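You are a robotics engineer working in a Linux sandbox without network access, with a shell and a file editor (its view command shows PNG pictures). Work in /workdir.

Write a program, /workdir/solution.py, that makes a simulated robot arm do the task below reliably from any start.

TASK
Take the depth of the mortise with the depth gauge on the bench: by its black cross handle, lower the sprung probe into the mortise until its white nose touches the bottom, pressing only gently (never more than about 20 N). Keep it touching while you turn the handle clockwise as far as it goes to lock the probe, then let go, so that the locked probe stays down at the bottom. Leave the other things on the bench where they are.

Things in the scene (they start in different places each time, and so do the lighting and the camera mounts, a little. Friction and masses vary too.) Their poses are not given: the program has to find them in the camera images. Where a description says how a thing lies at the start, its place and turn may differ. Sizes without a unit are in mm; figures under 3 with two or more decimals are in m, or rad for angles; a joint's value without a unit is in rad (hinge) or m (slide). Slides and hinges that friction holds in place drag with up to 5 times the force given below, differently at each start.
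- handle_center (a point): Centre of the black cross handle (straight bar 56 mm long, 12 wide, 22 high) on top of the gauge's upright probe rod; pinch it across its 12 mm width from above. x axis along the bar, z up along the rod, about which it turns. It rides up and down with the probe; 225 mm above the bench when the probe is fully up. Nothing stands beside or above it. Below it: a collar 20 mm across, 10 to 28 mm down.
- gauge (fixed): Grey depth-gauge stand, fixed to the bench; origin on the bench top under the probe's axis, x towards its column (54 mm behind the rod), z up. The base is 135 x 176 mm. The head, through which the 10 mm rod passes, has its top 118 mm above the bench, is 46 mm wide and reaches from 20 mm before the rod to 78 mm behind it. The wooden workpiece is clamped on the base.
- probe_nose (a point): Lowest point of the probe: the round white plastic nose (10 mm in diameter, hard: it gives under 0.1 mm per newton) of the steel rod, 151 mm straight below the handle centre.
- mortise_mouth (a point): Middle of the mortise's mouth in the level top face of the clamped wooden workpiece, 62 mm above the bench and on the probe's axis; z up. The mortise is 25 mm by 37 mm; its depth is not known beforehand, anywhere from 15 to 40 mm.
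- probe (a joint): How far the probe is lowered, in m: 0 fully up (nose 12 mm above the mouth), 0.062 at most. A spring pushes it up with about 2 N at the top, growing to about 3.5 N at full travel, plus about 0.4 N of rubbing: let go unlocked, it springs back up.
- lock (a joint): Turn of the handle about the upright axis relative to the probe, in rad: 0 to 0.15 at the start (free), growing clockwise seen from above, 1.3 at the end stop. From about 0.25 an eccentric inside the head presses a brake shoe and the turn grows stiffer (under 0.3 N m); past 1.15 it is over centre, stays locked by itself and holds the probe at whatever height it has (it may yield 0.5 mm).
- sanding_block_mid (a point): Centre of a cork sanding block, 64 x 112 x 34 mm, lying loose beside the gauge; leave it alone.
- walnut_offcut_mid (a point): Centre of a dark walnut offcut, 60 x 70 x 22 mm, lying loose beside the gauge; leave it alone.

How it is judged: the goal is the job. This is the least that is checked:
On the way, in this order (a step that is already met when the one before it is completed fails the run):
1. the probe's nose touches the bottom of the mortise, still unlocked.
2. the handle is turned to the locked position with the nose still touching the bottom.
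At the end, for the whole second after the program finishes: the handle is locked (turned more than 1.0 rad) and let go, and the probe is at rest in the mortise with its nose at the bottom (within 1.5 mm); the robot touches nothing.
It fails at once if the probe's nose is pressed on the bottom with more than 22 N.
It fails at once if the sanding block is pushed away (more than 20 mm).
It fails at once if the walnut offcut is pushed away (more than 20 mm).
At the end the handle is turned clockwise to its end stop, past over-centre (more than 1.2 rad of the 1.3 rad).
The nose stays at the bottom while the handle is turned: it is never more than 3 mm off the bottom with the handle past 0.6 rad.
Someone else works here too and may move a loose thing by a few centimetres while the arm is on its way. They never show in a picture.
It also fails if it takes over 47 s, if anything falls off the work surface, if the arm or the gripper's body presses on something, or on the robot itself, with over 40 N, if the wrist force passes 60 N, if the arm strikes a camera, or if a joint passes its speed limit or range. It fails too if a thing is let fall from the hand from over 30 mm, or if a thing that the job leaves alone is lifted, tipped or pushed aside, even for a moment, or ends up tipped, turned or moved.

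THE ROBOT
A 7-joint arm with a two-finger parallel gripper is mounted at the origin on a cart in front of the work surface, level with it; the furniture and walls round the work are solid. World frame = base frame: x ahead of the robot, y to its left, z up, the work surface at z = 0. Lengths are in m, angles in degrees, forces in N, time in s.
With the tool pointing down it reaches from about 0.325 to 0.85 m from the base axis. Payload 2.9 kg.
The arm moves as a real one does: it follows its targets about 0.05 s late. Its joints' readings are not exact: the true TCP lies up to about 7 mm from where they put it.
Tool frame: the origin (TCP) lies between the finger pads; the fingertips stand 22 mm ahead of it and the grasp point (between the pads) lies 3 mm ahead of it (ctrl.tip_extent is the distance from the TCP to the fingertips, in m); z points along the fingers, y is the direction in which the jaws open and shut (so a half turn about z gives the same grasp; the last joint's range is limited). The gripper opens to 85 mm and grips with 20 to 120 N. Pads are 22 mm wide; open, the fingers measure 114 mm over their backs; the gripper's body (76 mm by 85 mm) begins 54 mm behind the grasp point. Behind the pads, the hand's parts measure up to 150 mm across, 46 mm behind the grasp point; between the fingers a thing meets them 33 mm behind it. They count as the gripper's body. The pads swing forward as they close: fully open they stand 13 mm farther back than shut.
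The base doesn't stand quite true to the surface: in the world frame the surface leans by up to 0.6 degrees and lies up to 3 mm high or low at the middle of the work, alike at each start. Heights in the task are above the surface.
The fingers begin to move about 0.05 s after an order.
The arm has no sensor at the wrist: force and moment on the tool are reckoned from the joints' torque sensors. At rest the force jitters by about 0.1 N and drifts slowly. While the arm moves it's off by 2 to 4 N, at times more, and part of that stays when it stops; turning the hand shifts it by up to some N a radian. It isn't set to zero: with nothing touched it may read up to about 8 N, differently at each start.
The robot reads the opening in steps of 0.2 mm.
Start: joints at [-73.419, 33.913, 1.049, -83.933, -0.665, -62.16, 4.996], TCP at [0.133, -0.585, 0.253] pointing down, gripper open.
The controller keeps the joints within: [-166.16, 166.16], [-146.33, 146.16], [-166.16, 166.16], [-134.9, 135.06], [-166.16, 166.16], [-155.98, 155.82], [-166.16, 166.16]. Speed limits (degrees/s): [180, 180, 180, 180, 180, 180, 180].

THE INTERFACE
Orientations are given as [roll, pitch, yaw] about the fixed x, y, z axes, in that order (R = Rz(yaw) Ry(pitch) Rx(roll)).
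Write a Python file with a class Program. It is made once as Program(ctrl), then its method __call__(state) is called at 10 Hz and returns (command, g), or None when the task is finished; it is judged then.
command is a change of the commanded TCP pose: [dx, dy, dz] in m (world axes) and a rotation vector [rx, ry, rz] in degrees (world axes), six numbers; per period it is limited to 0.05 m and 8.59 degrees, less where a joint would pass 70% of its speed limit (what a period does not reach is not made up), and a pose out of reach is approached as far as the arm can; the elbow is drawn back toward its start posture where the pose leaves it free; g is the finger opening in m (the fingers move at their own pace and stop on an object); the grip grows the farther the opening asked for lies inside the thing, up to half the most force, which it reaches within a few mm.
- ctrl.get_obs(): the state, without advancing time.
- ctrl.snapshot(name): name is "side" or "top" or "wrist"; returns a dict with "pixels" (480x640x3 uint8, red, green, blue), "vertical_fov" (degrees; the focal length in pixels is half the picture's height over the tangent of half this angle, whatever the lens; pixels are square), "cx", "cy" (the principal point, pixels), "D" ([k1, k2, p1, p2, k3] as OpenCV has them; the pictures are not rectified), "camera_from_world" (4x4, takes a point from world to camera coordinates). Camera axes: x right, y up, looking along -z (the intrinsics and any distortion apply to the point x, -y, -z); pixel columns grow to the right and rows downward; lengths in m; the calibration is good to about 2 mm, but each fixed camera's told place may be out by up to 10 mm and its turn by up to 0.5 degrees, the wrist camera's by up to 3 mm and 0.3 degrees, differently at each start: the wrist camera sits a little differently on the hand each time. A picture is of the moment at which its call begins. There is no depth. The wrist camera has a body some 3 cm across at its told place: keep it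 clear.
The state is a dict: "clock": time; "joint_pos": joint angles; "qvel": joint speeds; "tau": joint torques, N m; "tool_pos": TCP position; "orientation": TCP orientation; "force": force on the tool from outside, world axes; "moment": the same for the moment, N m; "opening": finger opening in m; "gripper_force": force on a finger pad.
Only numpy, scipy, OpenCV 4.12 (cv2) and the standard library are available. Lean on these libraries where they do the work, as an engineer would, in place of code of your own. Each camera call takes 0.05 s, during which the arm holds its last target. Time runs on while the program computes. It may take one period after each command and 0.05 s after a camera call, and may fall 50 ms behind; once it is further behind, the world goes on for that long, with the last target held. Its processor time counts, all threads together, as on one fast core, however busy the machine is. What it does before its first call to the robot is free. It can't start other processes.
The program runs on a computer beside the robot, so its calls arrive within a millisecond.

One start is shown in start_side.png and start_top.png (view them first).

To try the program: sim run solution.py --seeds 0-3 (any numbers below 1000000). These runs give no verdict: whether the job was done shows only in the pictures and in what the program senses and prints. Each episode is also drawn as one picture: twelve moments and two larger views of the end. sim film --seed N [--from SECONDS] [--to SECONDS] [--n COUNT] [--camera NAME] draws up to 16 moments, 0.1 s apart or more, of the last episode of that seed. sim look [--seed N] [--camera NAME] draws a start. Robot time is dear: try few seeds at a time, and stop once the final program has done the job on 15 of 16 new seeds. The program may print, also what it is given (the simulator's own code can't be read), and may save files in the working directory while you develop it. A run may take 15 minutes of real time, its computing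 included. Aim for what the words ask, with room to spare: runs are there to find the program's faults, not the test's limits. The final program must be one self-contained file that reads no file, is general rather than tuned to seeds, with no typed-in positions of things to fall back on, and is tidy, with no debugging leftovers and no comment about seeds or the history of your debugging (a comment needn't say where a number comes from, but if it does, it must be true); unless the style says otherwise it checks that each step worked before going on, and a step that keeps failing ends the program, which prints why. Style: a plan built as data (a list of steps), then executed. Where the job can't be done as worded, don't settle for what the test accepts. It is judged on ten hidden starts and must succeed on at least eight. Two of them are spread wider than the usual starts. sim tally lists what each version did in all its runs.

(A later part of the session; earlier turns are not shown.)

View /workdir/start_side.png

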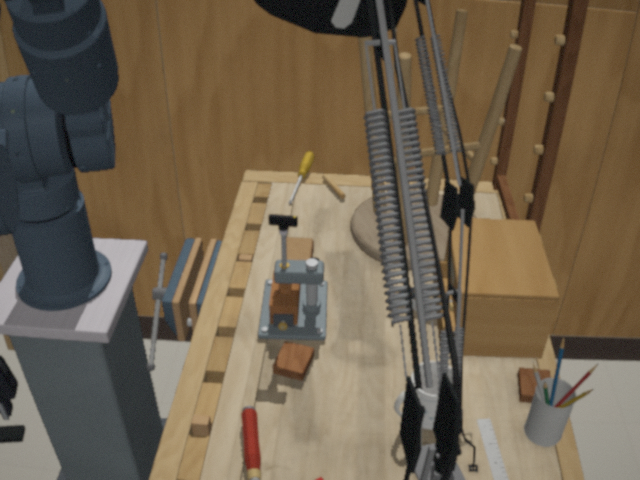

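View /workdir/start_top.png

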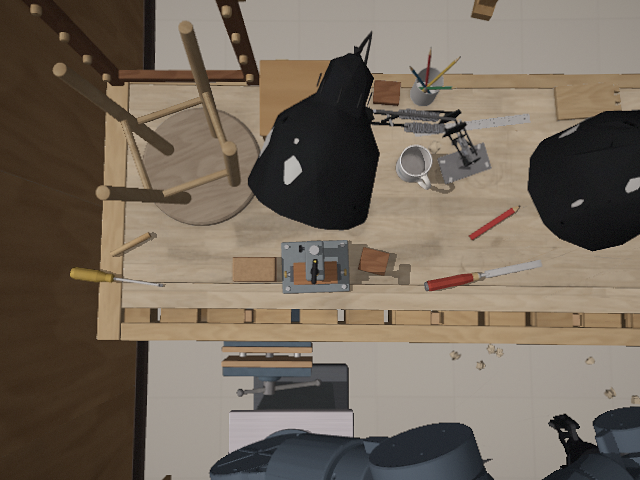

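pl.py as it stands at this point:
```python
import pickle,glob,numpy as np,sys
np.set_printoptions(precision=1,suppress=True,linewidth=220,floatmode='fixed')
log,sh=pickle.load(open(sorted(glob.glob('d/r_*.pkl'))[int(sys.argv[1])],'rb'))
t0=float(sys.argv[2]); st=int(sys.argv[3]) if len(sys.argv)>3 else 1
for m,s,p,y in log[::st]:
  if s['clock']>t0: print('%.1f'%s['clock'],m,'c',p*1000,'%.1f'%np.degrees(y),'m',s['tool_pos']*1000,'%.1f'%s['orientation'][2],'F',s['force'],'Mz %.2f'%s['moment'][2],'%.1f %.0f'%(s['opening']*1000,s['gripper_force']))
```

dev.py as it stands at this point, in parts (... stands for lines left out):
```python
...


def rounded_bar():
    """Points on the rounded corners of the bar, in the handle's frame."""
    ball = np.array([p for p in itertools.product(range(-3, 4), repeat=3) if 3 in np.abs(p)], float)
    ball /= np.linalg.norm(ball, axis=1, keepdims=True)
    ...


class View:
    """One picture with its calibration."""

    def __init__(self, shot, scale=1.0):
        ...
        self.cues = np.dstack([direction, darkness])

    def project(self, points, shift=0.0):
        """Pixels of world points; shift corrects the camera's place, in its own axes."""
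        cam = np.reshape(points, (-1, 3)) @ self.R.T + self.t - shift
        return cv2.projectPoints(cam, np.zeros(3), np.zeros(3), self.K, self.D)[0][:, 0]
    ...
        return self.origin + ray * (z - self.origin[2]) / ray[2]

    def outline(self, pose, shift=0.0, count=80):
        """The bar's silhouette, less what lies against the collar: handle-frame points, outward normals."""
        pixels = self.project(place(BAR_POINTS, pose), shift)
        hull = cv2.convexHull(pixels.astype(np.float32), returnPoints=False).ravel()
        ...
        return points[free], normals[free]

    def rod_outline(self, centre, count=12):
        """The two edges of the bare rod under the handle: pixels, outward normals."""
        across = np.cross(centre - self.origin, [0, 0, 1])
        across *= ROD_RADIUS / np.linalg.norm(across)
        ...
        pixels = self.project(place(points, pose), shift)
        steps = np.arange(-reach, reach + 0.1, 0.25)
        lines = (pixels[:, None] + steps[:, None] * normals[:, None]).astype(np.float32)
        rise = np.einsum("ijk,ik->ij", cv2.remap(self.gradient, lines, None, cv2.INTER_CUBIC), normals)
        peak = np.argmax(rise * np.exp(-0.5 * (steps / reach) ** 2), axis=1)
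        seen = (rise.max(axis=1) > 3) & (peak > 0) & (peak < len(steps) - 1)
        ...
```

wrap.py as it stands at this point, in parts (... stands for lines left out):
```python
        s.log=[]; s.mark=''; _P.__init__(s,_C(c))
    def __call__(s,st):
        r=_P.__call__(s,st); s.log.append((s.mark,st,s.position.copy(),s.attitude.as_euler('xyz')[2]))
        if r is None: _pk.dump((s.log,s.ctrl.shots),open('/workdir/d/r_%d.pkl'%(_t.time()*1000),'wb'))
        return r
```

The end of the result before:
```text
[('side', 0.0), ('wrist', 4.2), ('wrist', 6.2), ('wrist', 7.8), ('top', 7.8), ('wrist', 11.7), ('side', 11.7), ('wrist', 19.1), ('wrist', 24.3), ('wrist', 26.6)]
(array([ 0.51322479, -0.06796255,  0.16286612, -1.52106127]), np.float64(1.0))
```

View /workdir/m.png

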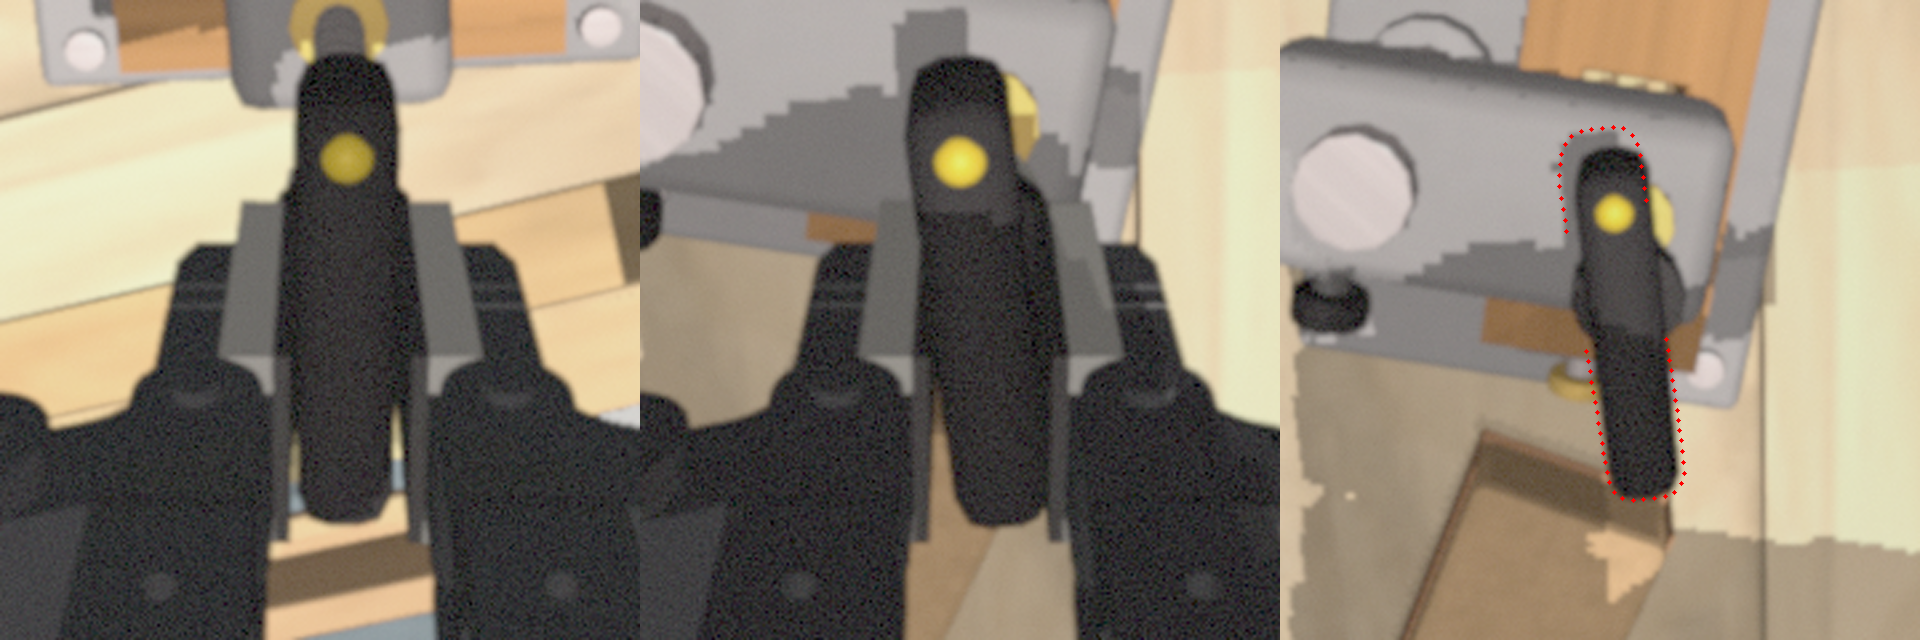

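```bash
cd /workdir; cat > solution.py <<'E'
"""Lower the depth gauge's probe to the bottom of the mortise and lock it there.

The side camera finds the handle roughly; a fit of its outline in several wrist
pictures gives its pose in the arm's own frame. The bottom is found by force.

Friction in the arm's joints stores position error and releases it as force
faster than a 10 Hz loop can answer. The handle is therefore turned in a light
pinch that works as a slip clutch: the hand keeps sinking a little, which holds
the nose on the bottom, and the pads slide before the force can grow large.
"""
import itertools
from collections import namedtuple

import cv2
import numpy as np
from scipy.optimize import least_squares
from scipy.signal import argrelmax
from scipy.spatial.transform import Rotation as Rot

# Units are m, rad, N and s. A handle pose is [x, y, z, yaw] of the bar's centre.

# The gauge
BAR = np.array([0.056, 0.012, 0.022])
BAR_ROUNDING = 0.004
HANDLE_HEIGHT = 0.225
COLLAR_RADIUS, COLLAR_SPAN = 0.010, (-0.010, -0.028)
ROD_RADIUS, ROD_SPAN = 0.005, (-0.040, -0.090)
NOSE_ABOVE_MOUTH = 0.012
DEPTH_RANGE = (0.015, 0.040)
TURN_RANGE = (1.15, 1.30)       # from the handle's start to its end stop

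# The robot
PERIOD = 0.1
REACH = (0.325, 0.85)
OPEN, AJAR = 0.085, 0.040
UP = np.array([0.0, 0.0, 1.0])

# The work
VIA_RADIUS = 0.44               # the way to the gauge keeps close to the base, clear of the lamps
HOVER = 0.065                   # TCP above the handle's centre for pictures
BUMP_FORCE = 20.0               # a change of force that stops a free move
TIP_DEPTH = 0.0015              # fingertips below the handle's centre, leaving room to slide
CARRY_PINCH, CLUTCH_PINCH = 9.0, 4.5
PINCH_STIFFNESS = 22e3          # pad force per metre of opening asked for inside the bar
PINCH_OPENINGS = (BAR[1] - 0.0012, BAR[1] - 0.00025)
CREEP_SPEED = 0.0035
TOUCH_FORCE = 3.5               # rise over the spring's force that means the bottom
PRESS_RANGE = (3.0, 10.0)       # nose force wanted while turning
SINK_SPEEDS = (0.0002, 0.0005)  # of the hand while turning: usually, and when the press is weak
TURN_SPEED = 0.2
STOP_PINCH = 22.0               # pad force when the end stop twists the bar between the pads

Step = namedtuple("Step", "name action tries")


class StepFailed(Exception):
    pass


def require(condition, reason):
    if not condition:
        raise StepFailed(reason)


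def pointing_down(yaw):
    return Rot.from_euler("xyz", [np.pi, 0, yaw])


def heading(yaw):
    return np.array([np.cos(yaw), np.sin(yaw), 0.0])


def place(points, pose):
    return Rot.from_euler("z", pose[3]).apply(points) + pose[:3]


def rounded_bar():
    """Points on the rounded corners of the bar, in the handle's frame."""
    ball = np.array([p for p in itertools.product(range(-3, 4), repeat=3) if 3 in np.abs(p)], float)
    ball /= np.linalg.norm(ball, axis=1, keepdims=True)
    corners = np.array(list(itertools.product((-1, 1), repeat=3)))
    return np.vstack([c * (BAR / 2 - BAR_ROUNDING) + BAR_ROUNDING * ball[(ball * c >= 0).all(axis=1)]
                      for c in corners])


BAR_POINTS = rounded_bar()
COLLAR_POINTS = np.array([COLLAR_RADIUS * heading(a) + z * UP
                          for a in np.linspace(0, 2 * np.pi, 16, endpoint=False) for z in COLLAR_SPAN])


class View:
    """One picture with its calibration."""

    def __init__(self, shot, scale=1.0):
        pixels = cv2.resize(np.asarray(shot["pixels"]), None, fx=scale, fy=scale, interpolation=cv2.INTER_AREA)
        f = pixels.shape[0] / 2 / np.tan(np.radians(shot["vertical_fov"]) / 2)
        cx, cy = ((shot[c] + 0.5) * scale - 0.5 for c in ("cx", "cy"))
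        self.K = np.array([[f, 0, cx], [0, f, cy], [0, 0, 1.0]])
        self.D = np.asarray(shot["D"], float)
        T = np.diag([1.0, -1, -1, 1]) @ np.asarray(shot["camera_from_world"])
        self.R, self.t = T[:3, :3], T[:3, 3]
        self.origin = -self.R.T @ self.t

        value = cv2.GaussianBlur(pixels.max(axis=2).astype(np.float32), (0, 0), 0.8)
        self.gradient = np.dstack([cv2.Sobel(value, -1, 1, 0), cv2.Sobel(value, -1, 0, 1)]) / 8
        strength = np.linalg.norm(self.gradient, axis=2, keepdims=True)
        direction = cv2.GaussianBlur(self.gradient / (strength + 4), (0, 0), 1.0)
        black, light = np.percentile(value[::4, ::4], [1, 70])
        self.darkness = np.clip((light - value) / (light - black + 1), 0, 1).astype(np.float32)
        self.cues = np.dstack([direction, self.darkness])

    def project(self, points, shift=0.0):
        """Pixels of world points; shift corrects the camera's place, in its own axes."""
        cam = np.reshape(points, (-1, 3)) @ self.R.T + self.t - shift
        return cv2.projectPoints(cam, np.zeros(3), np.zeros(3), self.K, self.D)[0][:, 0]

    def on_plane(self, pixel, z):
        uv = cv2.undistortPoints(np.reshape(pixel, (1, 1, 2)).astype(float), self.K, self.D).ravel()
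        ray = np.append(uv, 1) @ self.R
        return self.origin + ray * (z - self.origin[2]) / ray[2]

    def outline(self, pose, shift=0.0, count=80):
        """The bar's silhouette, less what lies against the collar: handle-frame points, outward normals."""
        pixels = self.project(place(BAR_POINTS, pose), shift)
        hull = cv2.convexHull(pixels.astype(np.float32), returnPoints=False).ravel()
        hull = np.append(hull, hull[0])
        sides = np.diff(pixels[hull], axis=0)
        lengths = np.linalg.norm(sides, axis=1)
        along = np.append(0, np.cumsum(lengths))
        at = (np.arange(count) + 0.5) * along[-1] / count
        points = np.column_stack([np.interp(at, along, c) for c in BAR_POINTS[hull].T])
        side = np.searchsorted(along, at) - 1
        normals = sides[side][:, ::-1] * [1, -1] / lengths[side, None]
        collar = cv2.convexHull(self.project(place(COLLAR_POINTS, pose), shift).astype(np.float32))
        free = [cv2.pointPolygonTest(collar, tuple(p), True) < -1.5
                for p in self.project(place(points, pose), shift)]
        return points[free], normals[free]

    def rod_outline(self, centre, count=12):
        """The two edges of the bare rod under the handle: pixels, outward normals."""
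        across = np.cross(centre - self.origin, UP)
        across *= ROD_RADIUS / np.linalg.norm(across)
        axis = centre + np.outer(np.linspace(*ROD_SPAN, count), UP)
        pixels = self.project(np.vstack([axis + across, axis - across]))
        normals = pixels - np.tile(self.project(axis), (2, 1))
        return pixels, normals / np.linalg.norm(normals, axis=1, keepdims=True)

    def search(self, centre, span, yaws, with_rod=False, dark_weight=0.0):
        """Best match of the handle's edges and dark inside within about span of centre.

        Returns a score of up to 1 and the pose, at the height of centre.
        """
        middle = self.project(centre)[0]
        reach = int(span * self.K[0, 0] / np.linalg.norm(centre - self.origin))
        best = (0.0, np.append(centre, 0.0))
        for yaw in yaws:
            pose = np.append(centre, yaw)
            points, normals = self.outline(pose)
            pixels = self.project(place(points, pose))
            inside = (pixels + middle) / 2
            if with_rod:
                pixels, normals = map(np.vstack, zip((pixels, normals), self.rod_outline(centre)))
            pixels = np.round(pixels).astype(int)
            low, high = pixels.min(axis=0), pixels.max(axis=0) + 1
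            start = np.maximum(low - reach, 0)
            stop = np.minimum(high + reach, self.cues.shape[1::-1])
            if np.any(stop - start <= high - low):
                continue
            template = np.zeros((*(high - low)[::-1], 3), np.float32)
            np.add.at(template[..., :2], tuple((pixels - low).T[::-1]), (1 - dark_weight) * normals / len(normals))
            np.add.at(template[..., 2], tuple((inside - low).astype(int).T[::-1]), dark_weight / len(inside))
            window = self.cues[start[1]:stop[1], start[0]:stop[0]]
            _, score, _, where = cv2.minMaxLoc(cv2.matchTemplate(window, template, cv2.TM_CCORR))
            if score > best[0]:
                best = (score, np.append(self.on_plane(middle + start + where - low, centre[2]), yaw))
        return best

    def edges(self, pose, shift, reach):
        """Outline points, their normals, and the best black-to-lighter edge within reach pixels of each."""
        points, normals = self.outline(pose, shift)
        pixels = self.project(place(points, pose), shift)
        steps = np.arange(-reach, reach + 0.1, 0.25)

        def sample(image, offsets):
            lines = pixels[:, None] + offsets[:, None] * normals[:, None]
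            return cv2.remap(image, lines.astype(np.float32), None, cv2.INTER_CUBIC)

        rise = np.einsum("ijk,ik->ij", sample(self.gradient, steps), normals)
        peaks = np.zeros(rise.shape, bool)
        peaks[argrelmax(rise, axis=1, order=4)] = True
        # Weighting by the darkness just inside an edge keeps the fit off the borders of shadows.
        merit = (peaks * (rise > 3) * np.sqrt(np.abs(rise)) * sample(self.darkness, steps - 2.5) ** 4
                 * np.exp(-0.5 * (steps / reach) ** 2))
        seen = merit.max(axis=1) > 0
        return points[seen], normals[seen], (pixels + steps[merit.argmax(axis=1), None] * normals)[seen]


def fit_handle(views, pose):
    """The handle's pose from its edges in wrist pictures, starting from a rough pose.

    Fitted with it: the camera's mounting error (x[4:7]) and the edges' bias in pixels (x[7]).
    """
    def misses(x, view, points, normals, pixels):
        return np.sum((view.project(place(points, x[:4]), x[4:7]) - pixels) * normals, axis=1) + x[7]

    def residuals(x):
        priors = x[4:] / [0.002, 0.002, 0.002, 1.0]
        return np.concatenate([misses(x, v, *e) for v, e in zip(views, edges)] + [priors])

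    x = np.append(pose, np.zeros(4))
    for reach in (14, 10, 6, 4, 3):
        edges = [v.edges(x[:4], x[4:7], reach) for v in views]
        require(all(len(e[0]) > 10 for e in edges), "the handle's edges are not in the wrist picture")
        x = least_squares(residuals, x, loss="soft_l1", f_scale=0.5, max_nfev=8,
                          x_scale=[1e-3] * 3 + [0.02] + [1e-3] * 3 + [1]).x
    support = min(np.sum(np.abs(misses(x, v, *e)) < 1.5) / len(v.outline(x[:4])[0]) for v, e in zip(views, edges))
    require(support > 0.6, f"only {support:.0%} of the handle's outline fits a wrist picture")
    return x[:4]


class Program:
    def __init__(self, ctrl):
        self.ctrl = ctrl
        self.state = ctrl.get_obs()
        # The commanded pose and opening.
        self.position = self.tcp.copy()
        self.attitude = Rot.from_euler("xyz", self.state["orientation"], degrees=True)
        self.opening = OPEN
        # What the steps find out.
        self.handle = None          # pose with the probe up
        self.pinch_z = None         # TCP height when the handle was pinched
        self.bottom_z = None        # TCP height when the nose met the bottom
        self.spring_force = None    # upward force read just before that

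        self.commands = self.execute([
            Step("find the handle", self.find_handle, 3),
            Step("go to the gauge", self.go_to_gauge, 1),
            Step("measure the handle", self.measure_handle, 2),
            Step("straddle the handle", self.straddle_handle, 2),
            Step("pinch the handle", self.pinch_handle, 2),
            Step("lower the probe to the bottom", self.lower_probe, 3),
            Step("ease the pinch", self.ease_pinch, 2),
            Step("turn the handle to its end stop", self.turn_handle, 1),
            Step("let go", self.let_go, 2),
            Step("check the locked probe", self.check_probe, 2),
        ])

    def __call__(self, state):
        self.state = state
        command = next(self.commands, None)
        return None if command is None else (command, self.opening)

    def execute(self, plan):
        """Run the steps in order. Each yields commands and raises StepFailed if its check fails."""
        for step in plan:
            for attempt in range(1, step.tries + 1):
                try:
                    yield from step.action()
                    break
                except StepFailed as reason:
                    print(f"{step.name}, try {attempt} of {step.tries}: {reason}")
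            else:
                print(f"Giving up: could not {step.name}.")
                self.opening = OPEN
                yield from self.wait(0.6)
                return

    # Senses

    @property
    def tcp(self):
        return np.asarray(self.state["tool_pos"], float)

    @property
    def yaw(self):
        return np.radians(self.state["orientation"][2])

    @property
    def force(self):
        return np.asarray(self.state["force"], float)

    @property
    def pinch(self):
        return self.state["gripper_force"]

    @property
    def press(self):
        """Force of the nose on the bottom."""
        return self.force[2] - self.spring_force

    # Motions

    def nudge(self, shift=(0, 0, 0), turn=(0, 0, 0)):
        self.position = self.position + shift
        self.attitude = Rot.from_rotvec(turn) * self.attitude
        return np.concatenate([shift, np.degrees(turn)])

    def wait(self, seconds):
        for _ in range(round(seconds / PERIOD)):
            yield self.nudge()

    def move(self, position, yaw, seconds):
        """A smooth free move of the commanded pose, which backs off and fails if it meets anything."""
        shift = position - self.position
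        turn = (pointing_down(yaw) * self.attitude.inv()).as_rotvec()
        free = self.force
        for part in np.diff(1 - np.cos(np.linspace(0, np.pi, round(seconds / PERIOD) + 1))) / 2:
            yield self.nudge(part * shift, part * turn)
            if np.linalg.norm(self.force - free) > BUMP_FORCE:
                yield self.nudge(-2 * part * shift)
                raise StepFailed("the arm met something on its way")

    def look_from(self, position, yaw, seconds):
        yield from self.move(position, yaw, seconds)
        yield from self.wait(0.3)
        return self.ctrl.snapshot("wrist")

    def set_pinch(self, force):
        """Trim the opening until the pads press with about this force."""
        for _ in range(3):
            self.opening = float(np.clip(self.opening + 0.8 * (self.pinch - force) / PINCH_STIFFNESS,
                                         *PINCH_OPENINGS))
            yield from self.wait(0.2)

    # Steps

    def find_handle(self):
        yield self.nudge()
        view = View(self.ctrl.snapshot("side"))
        tiles = [np.array([x, y, HANDLE_HEIGHT]) for x in np.arange(0.4, REACH[1], 0.15)
                 for y in np.arange(-0.45, 0.5, 0.15) if np.hypot(x, y) < REACH[1]]
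        matches = [view.search(t, 0.08, np.radians(np.arange(-80, 90, 20)), with_rod=True) for t in tiles]
        matches = [m for m in matches if m[0] > 0.55 and REACH[0] < np.hypot(*m[1][:2]) < REACH[1]]
        require(matches, "nothing in the side picture looks like the handle on its rod")
        self.handle = max(matches, key=lambda m: m[0])[1]

    def go_to_gauge(self):
        above = self.handle[:3] + HOVER * UP
        bearing = (np.arctan2(self.tcp[1], self.tcp[0]) + np.arctan2(above[1], above[0])) / 2
        yield from self.move(VIA_RADIUS * heading(bearing) + above[2] * UP, self.yaw, 1.6)
        yield from self.move(above, self.handle[3] - TURN_RANGE[0], 1.8)

    def measure_handle(self):
        """Pictures at two turns of the hand tell the camera's mounting error from the handle's place."""
        shot = yield from self.look_from(self.handle[:3] + HOVER * UP, self.handle[3] - TURN_RANGE[0],
                                         1.5 if self.yaw > self.handle[3] - 0.5 else PERIOD)
        score, pose = View(shot, 0.5).search(self.handle[:3], 0.05, np.radians(np.arange(-90, 90, 6)),
                                             dark_weight=0.4)
        require(score > 0.5, "the handle is not in the wrist picture")
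        views = [View(shot)]
        above, yaw = pose[:3] + HOVER * UP, pose[3]
        for position, seconds in ((above - 0.045 * heading(yaw), 1.5), (above, 0.9)):
            views.append(View((yield from self.look_from(position, yaw, seconds))))
        pose = fit_handle(views, pose)
        require(abs(pose[2] - HANDLE_HEIGHT) < 0.02, f"the bar found stands {pose[2]:.3f} m high")
        self.handle = pose

    def straddle_handle(self):
        self.opening = AJAR
        goal = self.handle[:3] + (self.ctrl.tip_extent - TIP_DEPTH) * UP
        for target, seconds in ((goal + 0.025 * UP, 0.8), (goal, 0.9)):
            yield from self.move(self.position + target - self.tcp, self.handle[3], seconds)
            yield from self.wait(0.2)
        miss = np.linalg.norm(goal - self.tcp)
        require(miss < 0.003, f"the hand is {miss * 1000:.1f} mm off the handle")

    def pinch_handle(self):
        self.opening = BAR[1] + 0.003
        yield from self.wait(0.3)
        self.opening = BAR[1] - CARRY_PINCH / PINCH_STIFFNESS
        yield from self.wait(0.3)
        yield from self.set_pinch(CARRY_PINCH)
        require(self.pinch > CARRY_PINCH / 2, "the pads do not feel the bar")
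        self.pinch_z = self.tcp[2]

    def lower_probe(self):
        """Go quickly while the bottom cannot be near, then creep until the force steps up."""
        quick = self.pinch_z - (NOSE_ABOVE_MOUTH + DEPTH_RANGE[0] - 0.006)
        lowest = self.pinch_z - (NOSE_ABOVE_MOUTH + DEPTH_RANGE[1] + 0.004)
        if self.tcp[2] > quick:
            yield from self.move(self.position - (self.tcp[2] - quick) * UP, self.handle[3], 1.4)
        readings = []
        while len(readings) < 7 or self.press < TOUCH_FORCE:
            require(self.tcp[2] > lowest and len(readings) < 150, "no bottom was felt within the mortise's depth")
            yield self.nudge(-CREEP_SPEED * PERIOD * UP)
            readings.append(self.force[2])
            self.spring_force = np.median(readings[-14:-3] or readings)
        self.bottom_z = self.tcp[2]
        yield from self.wait(0.3)
        require(self.press > 0.7 * TOUCH_FORCE, "the force that seemed to be the bottom did not last")

    def ease_pinch(self):
        yield from self.set_pinch(CLUTCH_PINCH)
        require(self.pinch > CLUTCH_PINCH / 3, "the pads have lost the bar")

    def turn_handle(self):
        """Turn at a steady rate, sinking slowly, until the end stop twists the bar between the pads."""
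        start, height = self.yaw, self.tcp[2]
        for _ in range(round((TURN_RANGE[1] + 0.2) / TURN_SPEED / PERIOD)):
            height -= SINK_SPEEDS[int(self.press < PRESS_RANGE[0])] * PERIOD
            if self.press > PRESS_RANGE[1]:
                self.opening = min(self.opening + 0.5 / PINCH_STIFFNESS, PINCH_OPENINGS[1])
            yield self.nudge(0.2 * (height - self.tcp[2]) * UP, -TURN_SPEED * PERIOD * UP)
            if self.pinch > STOP_PINCH and start - self.yaw > TURN_RANGE[0]:
                return
        raise StepFailed("no end stop was felt")

    def let_go(self):
        """Open at once: the arm settles after the turn and would lean on the locked probe."""
        self.opening = OPEN
        yield from self.wait(0.5)
        require(self.state["opening"] > AJAR, "the fingers have not opened")
        yield from self.move(self.position + 0.045 * UP, self.yaw, 0.9)

    def check_probe(self):
        travel = self.pinch_z - self.bottom_z
        expected = self.handle - [0, 0, travel, np.mean(TURN_RANGE)]
        above, yaw = expected[:3] + HOVER * UP, self.yaw
        views = []
        for position in (above, above - 0.045 * heading(yaw)):
            views.append(View((yield from self.look_from(position, yaw, 0.8))))
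        pose = fit_handle(views, expected)
        risen, turned = pose[2] - expected[2], self.handle[3] - pose[3]
        require(abs(risen) < 0.003, f"the probe stands {risen * 1000:.1f} mm above where it met the bottom")
        require(turned > TURN_RANGE[0] - 0.03, f"the handle is turned by only {turned:.2f} rad")
        print(f"Locked at a depth of {(travel - NOSE_ABOVE_MOUTH) * 1000:.1f} mm; the handle is turned by "
              f"{turned:.2f} rad and stands {risen * 1000:+.1f} mm from its height at the touch.")
E
cat > wrap.py <<'E'

import pickle as _pk, time as _t
np.set_printoptions(precision=4,suppress=True,linewidth=200)
_P=Program
class _C:
    def __init__(s,c): s.c=c; s.tip_extent=c.tip_extent; s.shots=[]
    def get_obs(s): return s.c.get_obs()
    def snapshot(s,n):
        o=s.c.get_obs(); d=s.c.snapshot(n); s.shots.append((n,o,d)); return d
class Program(_P):
    def __init__(s,c):
        s.log=[]; s.mark=''; _P.__init__(s,_C(c))
    def __call__(s,st):
        r=_P.__call__(s,st)
        g=s.commands.gi_yieldfrom if s.commands.gi_frame else None
        s.log.append((g.__name__[:6] if g else '',st,s.position.copy(),s.attitude.as_euler('xyz')[2]))
        if r is None:
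            _pk.dump((s.log,s.ctrl.shots),open('/workdir/d/r_%d.pkl'%(_t.time()*1000),'wb'))
            if s.spring_force is not None:
                L=lambda *m:[x[1] for x in s.log if x[0] in m]
                T=L('turn_h')
                if T:
                  p=np.array([x['force'][2] for x in T])-s.spring_force
                  print('handle',s.handle,'lower max %.1f'%(max(x['force'][2] for x in L('lower_','ease_p'))-s.spring_force),'turn press min/med/max %.1f %.1f %.1f'%(p.min(),np.median(p),p.max()),
                  'pinch med %.1f max %.1f'%(np.median([x['gripper_force'] for x in T]),max(x['gripper_force'] for x in L('turn_h','let_go'))),'sink %.1f'%((s.bottom_z-T[-1]['tool_pos'][2])*1e3),'hand turn %.3f'%np.radians(T[0]['orientation'][2]-T[-1]['orientation'][2]))
        return r
E
cat solution.py wrap.py > dev.py; sim run dev.py --seeds 5; python3 pl.py -1 8.5 | awk '$2!="lower_" || NR%4==0'
```

```text
seed 5: ran (34.15 s, 0.45 s of it while the program computed)
  peaks (forces smoothed over 0.04 s; joint_speed as a share of its limit): {'wrist_N': 30.86, 'joint_speed': 0.38}
  printed:
    Locked at a depth of 39.7 mm; the handle is turned by 1.25 rad and stands +0.5 mm from its height at the touch.
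    handle [ 0.5147 -0.0679  0.2158 -0.2714] lower max 5.6 turn press min/med/max 1.5 10.7 17.3 pinch med 12.0 max 24.0 sink 1.2 hand turn 1.263
seed 5 drawn, picture: /workdir/pics/film_16_5.png
1 run
8.6 stradd c [515.5 -61.2 257.4] -15.5 m [514.5 -64.5 260.3] -15.6 F [-0.4 -4.6 -0.0] Mz 0.38 40.0 0
8.7 stradd c [515.6 -61.4 255.3] -15.5 m [514.0 -64.5 260.0] -15.6 F [-0.2 -4.6  0.1] Mz 0.36 40.0 0
8.8 stradd c [515.6 -61.9 252.1] -15.5 m [514.4 -64.6 258.7] -15.6 F [-1.6 -4.7 -0.0] Mz 0.65 40.0 0
8.8 stradd c [515.6 -62.5 248.2] -15.5 m [515.6 -65.0 256.5] -15.6 F [-2.2 -5.3  0.5] Mz 0.75 40.0 0
8.9 stradd c [515.7 -63.1 244.0] -15.5 m [517.1 -65.6 253.4] -15.6 F [-1.7 -4.8 -0.5] Mz 0.72 40.0 0
9.1 stradd c [515.7 -63.6 240.1] -15.5 m [516.5 -66.1 248.8] -15.6 F [-1.7 -3.9  0.3] Mz 0.58 40.0 0
9.2 stradd c [515.7 -64.1 236.9] -15.5 m [515.7 -66.7 244.1] -15.6 F [-0.9 -3.7  1.3] Mz 0.40 40.0 0
9.2 stradd c [515.7 -64.4 234.8] -15.5 m [515.6 -67.2 240.4] -15.6 F [-1.1 -4.6  0.9] Mz 0.49 40.0 0
9.3 stradd c [515.8 -64.5 234.1] -15.5 m [515.5 -67.6 237.7] -15.6 F [-1.1 -5.1  1.0] Mz 0.55 40.0 0
9.4 stradd c [515.8 -64.5 234.1] -15.5 m [515.4 -67.8 236.4] -15.6 F [-1.5 -5.0  0.0] Mz 0.59 40.0 0
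9.6 stradd c [515.8 -64.5 234.1] -15.5 m [515.2 -67.8 236.2] -15.6 F [-1.6 -5.1  0.2] Mz 0.64 40.0 0
9.7 pinch_ c [515.8 -64.5 234.1] -15.5 m [515.0 -67.8 236.3] -15.6 F [-1.2 -4.8  0.7] Mz 0.55 40.0 0
9.8 pinch_ c [515.8 -64.5 234.1] -15.5 m [514.6 -67.8 236.1] -15.6 F [-1.1 -4.8  0.2] Mz 0.52 34.1 0
9.8 pinch_ c [515.8 -64.5 234.1] -15.5 m [514.2 -67.7 235.8] -15.6 F [-1.1 -4.5  0.4] Mz 0.51 19.2 0
9.9 pinch_ c [515.8 -64.5 234.1] -15.5 m [513.8 -67.7 235.5] -15.6 F [-0.8 -4.8 -0.2] Mz 0.47 14.9 0
10.1 pinch_ c [515.8 -64.5 234.1] -15.5 m [513.6 -67.5 235.2] -15.6 F [-0.3 -2.5  1.3] Mz 0.49 11.8 6
10.2 pinch_ c [515.8 -64.5 234.1] -15.5 m [513.6 -67.5 235.2] -15.6 F [ 0.7 -3.3  1.7] Mz 0.45 11.8 9
10.2 pinch_ c [515.8 -64.5 234.1] -15.5 m [513.7 -67.5 235.3] -15.6 F [-2.4 -3.2 -1.6] Mz 0.49 11.8 9
10.3 pinch_ c [515.8 -64.5 234.1] -15.5 m [513.8 -67.5 235.3] -15.6 F [-4.2 -2.8 -2.0] Mz 0.46 11.8 9
10.4 pinch_ c [515.8 -64.5 234.1] -15.5 m [513.9 -67.5 235.3] -15.6 F [-5.8 -2.4 -3.7] Mz 0.47 11.8 9
10.6 pinch_ c [515.8 -64.5 234.1] -15.5 m [513.9 -67.5 235.4] -15.6 F [-6.2 -2.2 -4.0] Mz 0.45 11.8 9
10.7 pinch_ c [515.8 -64.5 234.1] -15.5 m [513.9 -67.5 235.4] -15.6 F [-6.4 -2.2 -3.7] Mz 0.45 11.8 9
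10.8 pinch_ c [515.8 -64.5 234.1] -15.5 m [513.9 -67.5 235.4] -15.6 F [-6.5 -2.3 -3.4] Mz 0.45 11.8 9
10.8 lower_ c [515.8 -64.5 233.8] -15.5 m [513.9 -67.5 235.4] -15.6 F [-6.7 -2.1 -3.1] Mz 0.46 11.8 9
11.2 lower_ c [515.8 -64.5 228.1] -15.5 m [513.8 -67.5 233.7] -15.6 F [-4.2 -2.6  2.5] Mz 0.42 11.8 10
11.7 lower_ c [515.8 -64.5 219.0] -15.5 m [514.4 -67.6 226.3] -15.7 F [-18.6  -0.1   3.1] Mz 0.66 11.8 10
12.1 lower_ c [515.8 -64.5 213.3] -15.5 m [514.3 -67.6 218.4] -15.7 F [-18.2  -0.4   2.4] Mz 0.64 11.8 10
12.4 lower_ c [515.8 -64.5 212.0] -15.5 m [514.3 -67.6 216.3] -15.7 F [-18.0  -1.0   2.1] Mz 0.60 11.8 10
12.8 lower_ c [515.8 -64.5 210.6] -15.5 m [514.3 -67.6 214.9] -15.7 F [-19.5  -0.9   3.4] Mz 0.81 11.8 10
13.2 lower_ c [515.8 -64.5 209.2] -15.5 m [514.4 -67.6 213.6] -15.7 F [-19.7  -1.3   2.7] Mz 0.73 11.8 10
13.7 lower_ c [515.8 -64.5 207.8] -15.5 m [514.3 -67.6 212.0] -15.7 F [-18.4  -1.5   2.3] Mz 0.69 11.8 10
14.1 lower_ c [515.8 -64.5 206.4] -15.5 m [514.3 -67.6 210.6] -15.7 F [-18.2  -1.7   3.1] Mz 0.66 11.8 10
14.4 lower_ c [515.8 -64.5 205.0] -15.5 m [514.3 -67.6 209.2] -15.7 F [-18.7  -1.0   2.4] Mz 0.68 11.8 10
14.8 lower_ c [515.8 -64.5 203.6] -15.5 m [514.3 -67.6 207.8] -15.6 F [-19.4  -0.9   3.6] Mz 0.80 11.8 10
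15.2 lower_ c [515.8 -64.5 202.2] -15.5 m [514.3 -67.6 206.4] -15.6 F [-20.3  -0.7   3.8] Mz 0.94 11.8 10
15.7 lower_ c [515.8 -64.5 200.8] -15.5 m [514.3 -67.6 204.9] -15.6 F [-19.3  -0.8   3.0] Mz 0.77 11.8 10
16.1 lower_ c [515.8 -64.5 199.4] -15.5 m [514.2 -67.6 203.5] -15.6 F [-19.8  -0.7   3.0] Mz 0.84 11.8 10
16.4 lower_ c [515.8 -64.5 198.0] -15.5 m [514.2 -67.6 202.1] -15.6 F [-18.6  -1.3   2.8] Mz 0.65 11.8 10
16.9 lower_ c [515.8 -64.5 196.6] -15.5 m [514.2 -67.6 200.7] -15.6 F [-19.3  -1.2   4.1] Mz 0.77 11.8 10
17.2 lower_ c [515.8 -64.5 195.2] -15.5 m [514.2 -67.6 199.3] -15.6 F [-19.1  -0.6   3.7] Mz 0.69 11.8 10
17.6 lower_ c [515.8 -64.5 193.8] -15.5 m [514.2 -67.5 197.9] -15.6 F [-19.5  -0.6   2.7] Mz 0.74 11.8 10
18.1 lower_ c [515.8 -64.5 192.4] -15.5 m [514.2 -67.5 196.5] -15.6 F [-18.9  -1.0   2.3] Mz 0.68 11.8 10
18.4 lower_ c [515.8 -64.5 191.0] -15.5 m [514.2 -67.5 195.0] -15.6 F [-19.2  -0.8   2.9] Mz 0.69 11.8 10
18.9 lower_ c [515.8 -64.5 189.6] -15.5 m [514.2 -67.5 193.6] -15.6 F [-19.3  -1.1   3.3] Mz 0.73 11.8 10
19.2 lower_ c [515.8 -64.5 188.2] -15.5 m [514.2 -67.5 192.2] -15.6 F [-20.1  -0.5   4.1] Mz 0.83 11.8 10
19.6 lower_ c [515.8 -64.5 186.8] -15.5 m [514.2 -67.5 190.8] -15.6 F [-18.4  -1.1   4.4] Mz 0.53 11.8 10
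20.1 lower_ c [515.8 -64.5 185.4] -15.5 m [514.2 -67.5 189.4] -15.6 F [-18.8  -1.3   4.2] Mz 0.61 11.8 10
20.4 lower_ c [515.8 -64.5 184.0] -15.5 m [514.1 -67.5 188.0] -15.6 F [-19.2  -1.2   4.0] Mz 0.68 11.8 10
20.9 lower_ c [515.8 -64.5 182.6] -15.5 m [514.1 -67.5 186.5] -15.6 F [-19.1  -1.8   4.6] Mz 0.69 11.8 10
21.2 lower_ c [515.8 -64.5 181.2] -15.5 m [514.1 -67.5 185.1] -15.6 F [-18.4  -2.1   4.9] Mz 0.58 11.8 10
21.6 lower_ c [515.8 -64.5 179.8] -15.5 m [514.1 -67.5 183.8] -15.6 F [-18.5  -1.3   5.9] Mz 0.51 11.8 10
22.1 ease_p c [515.8 -64.5 179.8] -15.5 m [514.2 -67.5 183.6] -15.6 F [-19.2  -0.4   9.6] Mz 0.48 11.8 11
22.1 ease_p c [515.8 -64.5 179.8] -15.5 m [514.3 -67.6 183.6] -15.6 F [-18.4  -0.5   7.6] Mz 0.50 11.8 10
22.2 ease_p c [515.8 -64.5 179.8] -15.5 m [514.4 -67.6 183.6] -15.6 F [-17.7  -0.7   6.5] Mz 0.45 11.8 10
22.4 ease_p c [515.8 -64.5 179.8] -15.5 m [514.4 -67.6 183.6] -15.6 F [-17.6  -0.6   7.0] Mz 0.44 11.8 10
22.4 ease_p c [515.8 -64.5 179.8] -15.5 m [514.4 -67.6 183.6] -15.6 F [-17.7  -0.5   7.0] Mz 0.45 11.8 10
22.6 ease_p c [515.8 -64.5 179.8] -15.5 m [514.4 -67.6 183.6] -15.6 F [-17.8  -0.5   7.1] Mz 0.47 11.8 10
22.6 turn_h c [515.8 -64.5 179.8] -16.7 m [514.4 -67.6 183.6] -15.6 F [-17.8  -0.5   7.1] Mz 0.46 11.8 10
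22.8 turn_h c [515.8 -64.5 179.8] -17.8 m [514.3 -67.6 183.6] -16.0 F [-16.4  -0.7   6.0] Mz 0.50 11.8 10
22.9 turn_h c [515.8 -64.5 179.8] -19.0 m [514.2 -67.6 183.5] -17.1 F [-13.7   0.3  11.9] Mz 0.48 11.8 11
22.9 turn_h c [515.8 -64.5 179.8] -20.1 m [514.0 -67.6 183.3] -18.2 F [-11.6  -0.6  16.3] Mz 0.63 11.8 11
23.1 turn_h c [515.8 -64.5 179.8] -21.3 m [513.9 -67.6 183.3] -19.4 F [-8.8 -0.6 17.6] Mz 0.56 11.8 11
23.1 turn_h c [515.8 -64.5 179.9] -22.4 m [513.9 -67.6 183.2] -20.5 F [-8.8 -0.5 19.2] Mz 0.56 11.8 12
23.2 turn_h c [515.8 -64.5 179.9] -23.6 m [514.0 -67.6 183.2] -21.7 F [-10.2   0.1  20.1] Mz 0.45 11.8 12
23.4 turn_h c [515.8 -64.5 179.9] -24.7 m [514.0 -67.6 183.2] -22.8 F [-11.7   0.9  21.4] Mz 0.54 11.8 12
23.4 turn_h c [515.8 -64.5 180.0] -25.9 m [514.1 -67.6 183.2] -24.0 F [-12.5   1.2  21.8] Mz 0.55 11.8 12
23.6 turn_h c [515.8 -64.5 180.0] -27.0 m [514.2 -67.7 183.0] -25.1 F [-11.7   0.2  17.6] Mz 0.53 11.8 11
23.6 turn_h c [515.8 -64.5 180.1] -28.2 m [514.2 -67.7 183.0] -26.2 F [-12.7   0.2  19.5] Mz 0.50 11.8 12
23.8 turn_h c [515.8 -64.5 180.2] -29.3 m [514.2 -67.7 183.0] -27.4 F [-13.8  -0.1  19.9] Mz 0.55 11.8 12
23.9 turn_h c [515.8 -64.5 180.2] -30.4 m [514.3 -67.7 182.9] -28.5 F [-12.3  -1.1  15.9] Mz 0.45 11.8 11
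23.9 turn_h c [515.8 -64.5 180.3] -31.6 m [514.3 -67.7 182.8] -29.7 F [-13.5   0.1  16.3] Mz 0.50 11.8 11
24.1 turn_h c [515.8 -64.5 180.4] -32.7 m [514.3 -67.7 182.8] -30.8 F [-14.3   0.3  17.1] Mz 0.49 11.8 11
24.1 turn_h c [515.8 -64.5 180.5] -33.9 m [514.3 -67.7 182.8] -32.0 F [-15.5   0.1  17.4] Mz 0.59 11.8 12
24.2 turn_h c [515.8 -64.5 180.5] -35.0 m [514.3 -67.8 182.8] -33.1 F [-14.5  -0.3  14.7] Mz 0.37 11.8 11
24.4 turn_h c [515.8 -64.5 180.6] -36.2 m [514.4 -67.8 182.7] -34.3 F [-15.4   0.1  14.3] Mz 0.49 11.8 11
24.4 turn_h c [515.8 -64.5 180.7] -37.3 m [514.4 -67.8 182.7] -35.4 F [-16.3   1.3  15.2] Mz 0.50 11.8 11
24.6 turn_h c [515.8 -64.5 180.8] -38.5 m [514.4 -67.7 182.7] -36.5 F [-16.7   1.4  14.4] Mz 0.44 11.8 12
24.6 turn_h c [515.8 -64.5 180.9] -39.6 m [514.3 -67.8 182.7] -37.7 F [-17.1   1.1  14.8] Mz 0.33 11.8 12
24.8 turn_h c [515.8 -64.5 181.0] -40.8 m [514.3 -67.9 182.7] -38.9 F [-17.5   1.2  15.3] Mz 0.25 11.8 12
24.9 turn_h c [515.8 -64.5 181.0] -41.9 m [514.3 -67.8 182.7] -40.0 F [-17.5   1.9  15.4] Mz 0.14 11.8 12
24.9 turn_h c [515.8 -64.5 181.1] -43.1 m [514.4 -67.8 182.6] -41.1 F [-18.0   2.2  14.9] Mz 0.21 11.8 13
25.1 turn_h c [515.8 -64.5 181.2] -44.2 m [514.3 -67.9 182.7] -42.3 F [-16.6  -0.0  12.0] Mz 0.06 11.8 12
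25.1 turn_h c [515.8 -64.5 181.2] -45.3 m [514.3 -67.8 182.7] -43.4 F [-16.4  -0.0  12.2] Mz 0.09 11.8 12
25.2 turn_h c [515.8 -64.5 181.3] -46.5 m [514.2 -67.9 182.7] -44.6 F [-16.7   0.1  11.3] Mz 0.13 11.8 12
25.4 turn_h c [515.8 -64.5 181.3] -47.6 m [514.2 -67.8 182.7] -45.7 F [-17.1   1.7  11.0] Mz 0.26 11.8 12
25.4 turn_h c [515.8 -64.5 181.4] -48.8 m [514.2 -67.8 182.7] -46.9 F [-17.2   0.3  10.9] Mz 0.16 11.8 12
25.6 turn_h c [515.8 -64.5 181.4] -49.9 m [514.1 -67.8 182.7] -48.0 F [-17.3   0.6  11.2] Mz 0.23 11.8 12
25.6 turn_h c [515.8 -64.5 181.4] -51.1 m [514.1 -67.7 182.7] -49.1 F [-16.9   1.4  11.5] Mz 0.21 11.8 13
25.8 turn_h c [515.8 -64.5 181.5] -52.2 m [514.1 -67.8 182.8] -50.3 F [-17.0   1.6  11.3] Mz 0.17 11.8 12
25.9 turn_h c [515.8 -64.5 181.5] -53.4 m [514.1 -67.7 182.8] -51.4 F [-17.4   2.0  11.5] Mz 0.30 11.8 13
25.9 turn_h c [515.8 -64.5 181.5] -54.5 m [514.0 -67.9 182.8] -52.6 F [-16.0   1.4  11.5] Mz -0.10 11.8 12
26.1 turn_h c [515.8 -64.5 181.5] -55.7 m [514.0 -67.8 182.8] -53.7 F [-16.4   1.8  11.0] Mz -0.01 11.8 12
26.1 turn_h c [515.8 -64.5 181.5] -56.8 m [514.0 -67.7 182.8] -54.9 F [-16.6   1.5  11.2] Mz -0.02 11.8 13
26.2 turn_h c [515.8 -64.5 181.5] -57.9 m [513.9 -67.9 182.8] -56.0 F [-16.4   2.1  12.2] Mz -0.07 11.8 12
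26.4 turn_h c [515.8 -64.5 181.5] -59.1 m [514.0 -67.7 182.8] -57.2 F [-16.4   2.5  11.9] Mz -0.07 11.8 13
26.4 turn_h c [515.8 -64.5 181.4] -60.2 m [514.0 -67.6 182.8] -58.3 F [-16.3   2.6  11.7] Mz -0.07 11.8 14
26.6 turn_h c [515.8 -64.5 181.4] -61.4 m [513.9 -68.0 182.8] -59.5 F [-16.4   3.0  11.8] Mz -0.13 11.8 11
26.6 turn_h c [515.8 -64.5 181.4] -62.5 m [513.9 -67.9 182.8] -60.6 F [-17.0   2.9  12.1] Mz -0.04 11.8 12
26.8 turn_h c [515.8 -64.5 181.4] -63.7 m [513.9 -67.8 182.8] -61.8 F [-17.3   3.0  13.1] Mz 0.03 11.8 12
26.9 turn_h c [515.8 -64.5 181.3] -64.8 m [513.9 -67.7 182.8] -62.9 F [-17.8   2.5  12.4] Mz 0.05 11.8 12
26.9 turn_h c [515.8 -64.5 181.3] -66.0 m [513.8 -67.9 182.8] -64.1 F [-17.3   2.2  13.2] Mz -0.11 11.8 12
27.1 turn_h c [515.8 -64.5 181.3] -67.1 m [513.8 -67.8 182.8] -65.2 F [-16.4   1.9  12.8] Mz -0.32 11.8 12
27.1 turn_h c [515.8 -64.5 181.2] -68.3 m [513.8 -67.7 182.8] -66.3 F [-16.0   2.8  13.4] Mz -0.32 11.8 13
27.2 turn_h c [515.8 -64.5 181.2] -69.4 m [513.8 -67.9 182.7] -67.5 F [-17.8   1.5  16.4] Mz -0.17 11.8 12
27.4 turn_h c [515.8 -64.5 181.2] -70.6 m [513.8 -67.8 182.8] -68.6 F [-17.8   2.9  15.0] Mz -0.15 11.8 13
27.4 turn_h c [515.8 -64.5 181.1] -71.7 m [513.8 -67.6 182.8] -69.7 F [-17.5   3.4  15.1] Mz -0.11 11.8 14
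27.6 turn_h c [515.8 -64.5 181.1] -72.8 m [513.7 -68.0 182.7] -71.0 F [-17.5   3.2  13.6] Mz -0.27 11.8 11
27.6 turn_h c [515.8 -64.5 181.0] -74.0 m [513.7 -68.0 182.7] -72.1 F [-18.3   3.7  16.9] Mz -0.26 11.8 12
27.8 turn_h c [515.8 -64.5 181.0] -75.1 m [513.8 -67.9 182.7] -73.2 F [-18.6   3.3  16.6] Mz -0.25 11.8 13
27.9 turn_h c [515.8 -64.5 180.9] -76.3 m [513.8 -67.8 182.7] -74.4 F [-19.0   3.1  17.5] Mz -0.30 11.8 14
27.9 turn_h c [515.8 -64.5 180.9] -77.4 m [513.8 -67.9 182.6] -75.5 F [-18.8   5.1  16.2] Mz -0.27 11.8 13
28.1 turn_h c [515.8 -64.5 180.9] -78.6 m [513.8 -67.8 182.6] -76.6 F [-19.7   5.3  19.3] Mz -0.15 11.8 14
28.1 turn_h c [515.8 -64.5 180.8] -79.7 m [513.7 -68.0 182.6] -77.8 F [-17.9   1.6  16.0] Mz -0.31 11.8 12
28.2 turn_h c [515.8 -64.5 180.8] -80.9 m [513.7 -68.0 182.6] -79.0 F [-17.0   3.1  16.5] Mz -0.50 11.8 12
28.4 turn_h c [515.8 -64.5 180.7] -82.0 m [513.7 -68.0 182.6] -80.1 F [-18.0   4.1  18.0] Mz -0.41 11.8 12
28.4 turn_h c [515.8 -64.5 180.7] -83.2 m [513.8 -67.8 182.6] -81.3 F [-18.8   3.5  20.4] Mz -0.36 11.8 13
28.6 turn_h c [515.8 -64.5 180.6] -84.3 m [513.8 -68.0 182.6] -82.4 F [-18.9   1.8  20.1] Mz -0.40 11.8 12
28.6 turn_h c [515.8 -64.5 180.6] -85.5 m [513.7 -68.1 182.5] -83.6 F [-19.7   3.6  20.2] Mz -0.32 11.8 12
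28.8 turn_h c [515.8 -64.5 180.5] -86.6 m [513.8 -68.0 182.5] -84.7 F [-19.6   5.0  21.6] Mz -0.35 11.8 13
28.9 turn_h c [515.8 -64.5 180.5] -87.7 m [513.7 -67.9 182.5] -85.9 F [-17.2   2.4  19.2] Mz -0.58 11.8 12
28.9 turn_h c [515.8 -64.5 180.4] -88.9 m [513.8 -67.8 182.5] -87.0 F [-18.8   2.3  19.3] Mz -0.50 11.8 12
29.1 turn_h c [515.8 -64.5 180.4] -90.0 m [513.7 -68.2 182.5] -88.0 F [-18.6   2.3  20.2] Mz -0.22 11.8 17
29.1 let_go c [515.8 -64.5 180.4] -90.0 m [513.8 -68.2 182.5] -89.0 F [-18.9   3.0  21.3] Mz 0.05 11.8 24
29.2 let_go c [515.8 -64.5 180.4] -90.0 m [515.8 -68.4 182.2] -89.9 F [-2.2  0.8  1.2] Mz -0.43 17.8 2
29.4 let_go c [515.8 -64.5 180.4] -90.0 m [516.3 -68.5 182.4] -90.1 F [-1.4 -2.4 -0.7] Mz -0.40 32.6 0
29.4 let_go c [515.8 -64.5 180.4] -90.0 m [517.0 -66.1 181.6] -90.1 F [ 0.1 -1.7 -1.3] Mz -0.53 47.5 0
29.6 let_go c [515.8 -64.5 180.4] -90.0 m [518.2 -65.6 181.1] -89.9 F [ 0.1 -3.0 -0.2] Mz -0.55 62.3 0
29.6 let_go c [515.8 -64.5 181.7] -90.0 m [518.6 -66.7 180.7] -90.0 F [ 0.3 -2.6 -0.4] Mz -0.49 76.2 0
29.8 let_go c [515.8 -64.5 185.6] -90.0 m [519.3 -67.5 181.3] -90.0 F [-0.6 -3.0 -0.6] Mz -0.42 85.0 0
29.9 let_go c [515.8 -64.5 191.6] -90.0 m [517.6 -67.8 184.4] -90.1 F [-0.6 -3.1 -0.4] Mz -0.46 85.0 0
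29.9 let_go c [515.8 -64.5 199.0] -90.0 m [515.9 -67.9 190.1] -90.1 F [ 1.8 -2.6 -0.7] Mz -0.60 85.0 0
30.1 let_go c [515.8 -64.5 206.8] -90.0 m [513.2 -67.9 196.6] -90.1 F [ 1.6 -1.8 -1.0] Mz -0.45 85.0 0
30.1 let_go c [515.8 -64.5 214.1] -90.0 m [510.8 -67.8 203.6] -90.1 F [ 0.9 -3.1 -1.7] Mz -0.72 85.0 0
30.2 let_go c [515.8 -64.5 220.1] -90.0 m [513.1 -67.9 212.5] -90.1 F [ 1.5 -1.2 -1.0] Mz -0.36 85.0 0
30.4 let_go c [515.8 -64.5 224.0] -90.0 m [514.6 -67.8 220.1] -90.0 F [ 1.6 -1.6 -0.8] Mz -0.47 85.0 0
30.4 let_go c [515.8 -64.5 225.4] -90.0 m [515.0 -67.8 225.2] -90.0 F [ 1.9 -2.1  0.1] Mz -0.59 85.0 0
30.6 check_ c [515.7 -64.6 225.5] -90.0 m [515.3 -67.8 227.8] -90.0 F [ 1.9 -1.9 -0.3] Mz -0.53 85.0 0
30.6 check_ c [515.6 -65.0 225.9] -90.0 m [515.4 -67.8 228.0] -90.0 F [ 1.7 -2.1 -0.6] Mz -0.55 85.0 0
30.8 check_ c [515.4 -65.5 226.5] -90.0 m [515.7 -68.1 227.9] -90.0 F [ 1.4 -1.6 -1.2] Mz -0.44 85.0 0
30.9 check_ c [515.2 -66.2 227.2] -90.0 m [516.2 -68.6 228.5] -90.0 F [ 1.2 -2.1 -1.2] Mz -0.51 85.0 0
30.9 check_ c [515.1 -66.8 227.9] -90.0 m [516.2 -69.3 229.6] -90.0 F [ 1.8 -1.7 -2.3] Mz -0.48 85.0 0
31.1 check_ c [514.9 -67.4 228.5] -90.0 m [516.1 -70.0 230.7] -90.1 F [ 1.9 -1.4 -0.9] Mz -0.45 85.0 0
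31.1 check_ c [514.8 -67.8 228.9] -90.0 m [516.3 -70.6 231.7] -90.1 F [ 1.0 -1.7 -0.8] Mz -0.40 85.0 0
31.2 check_ c [514.7 -67.9 229.1] -90.0 m [516.5 -71.1 232.3] -90.1 F [ 0.6 -2.2 -0.1] Mz -0.44 85.0 0
31.4 check_ c [514.7 -67.9 229.1] -90.0 m [516.8 -71.3 232.8] -90.1 F [ 0.6 -2.1 -0.1] Mz -0.41 85.0 0
31.4 check_ c [514.7 -67.9 229.1] -90.0 m [516.5 -71.3 232.7] -90.1 F [ 1.3 -2.8 -0.4] Mz -0.60 85.0 0
31.6 check_ c [514.7 -67.9 229.1] -90.0 m [515.2 -71.2 231.9] -90.1 F [ 0.7 -3.0 -0.5] Mz -0.60 85.0 0
31.6 check_ c [514.7 -66.2 229.1] -90.0 m [514.7 -71.2 231.7] -90.1 F [ 0.8 -3.3 -0.5] Mz -0.63 85.0 0
31.8 check_ c [514.7 -61.3 229.1] -90.0 m [514.4 -71.0 231.6] -90.2 F [ 0.5 -3.3 -0.4] Mz -0.59 85.0 0
31.9 check_ c [514.7 -54.0 229.1] -90.0 m [513.7 -70.2 231.5] -90.5 F [ 1.3 -3.5 -0.6] Mz -0.65 85.0 0
32.0 check_ c [514.8 -45.4 229.1] -90.0 m [513.0 -65.4 231.5] -90.6 F [ 1.2 -3.5 -1.1] Mz -0.60 85.0 0
32.1 check_ c [514.8 -36.8 229.1] -90.0 m [513.0 -55.4 231.5] -90.4 F [ 2.1 -3.2 -0.7] Mz -0.74 85.0 0
32.2 check_ c [514.8 -29.5 229.1] -90.0 m [512.8 -45.0 231.6] -90.2 F [ 1.8 -2.2 -0.1] Mz -0.60 85.0 0
32.3 check_ c [514.8 -24.6 229.1] -90.0 m [512.6 -36.0 231.7] -90.1 F [ 0.7 -2.7 -0.5] Mz -0.60 85.0 0
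32.4 check_ c [514.8 -22.9 229.1] -90.0 m [512.5 -29.4 231.6] -90.0 F [ 0.5 -1.8 -0.6] Mz -0.51 85.0 0
32.5 check_ c [514.8 -22.9 229.1] -90.0 m [513.9 -26.0 231.6] -90.0 F [ 0.8 -2.4  0.2] Mz -0.56 85.0 0
32.6 check_ c [514.8 -22.9 229.1] -90.0 m [513.9 -25.8 231.5] -90.0 F [ 0.8 -3.3  0.5] Mz -0.64 85.0 0
32.7 check_ c [514.8 -22.9 229.1] -90.0 m [514.1 -25.3 231.4] -90.0 F [ 1.1 -2.7 -0.0] Mz -0.59 85.0 0
32.8  c [514.8 -22.9 229.1] -90.0 m [514.3 -24.8 231.4] -89.9 F [ 0.9 -3.0 -1.0] Mz -0.61 85.0 0
```

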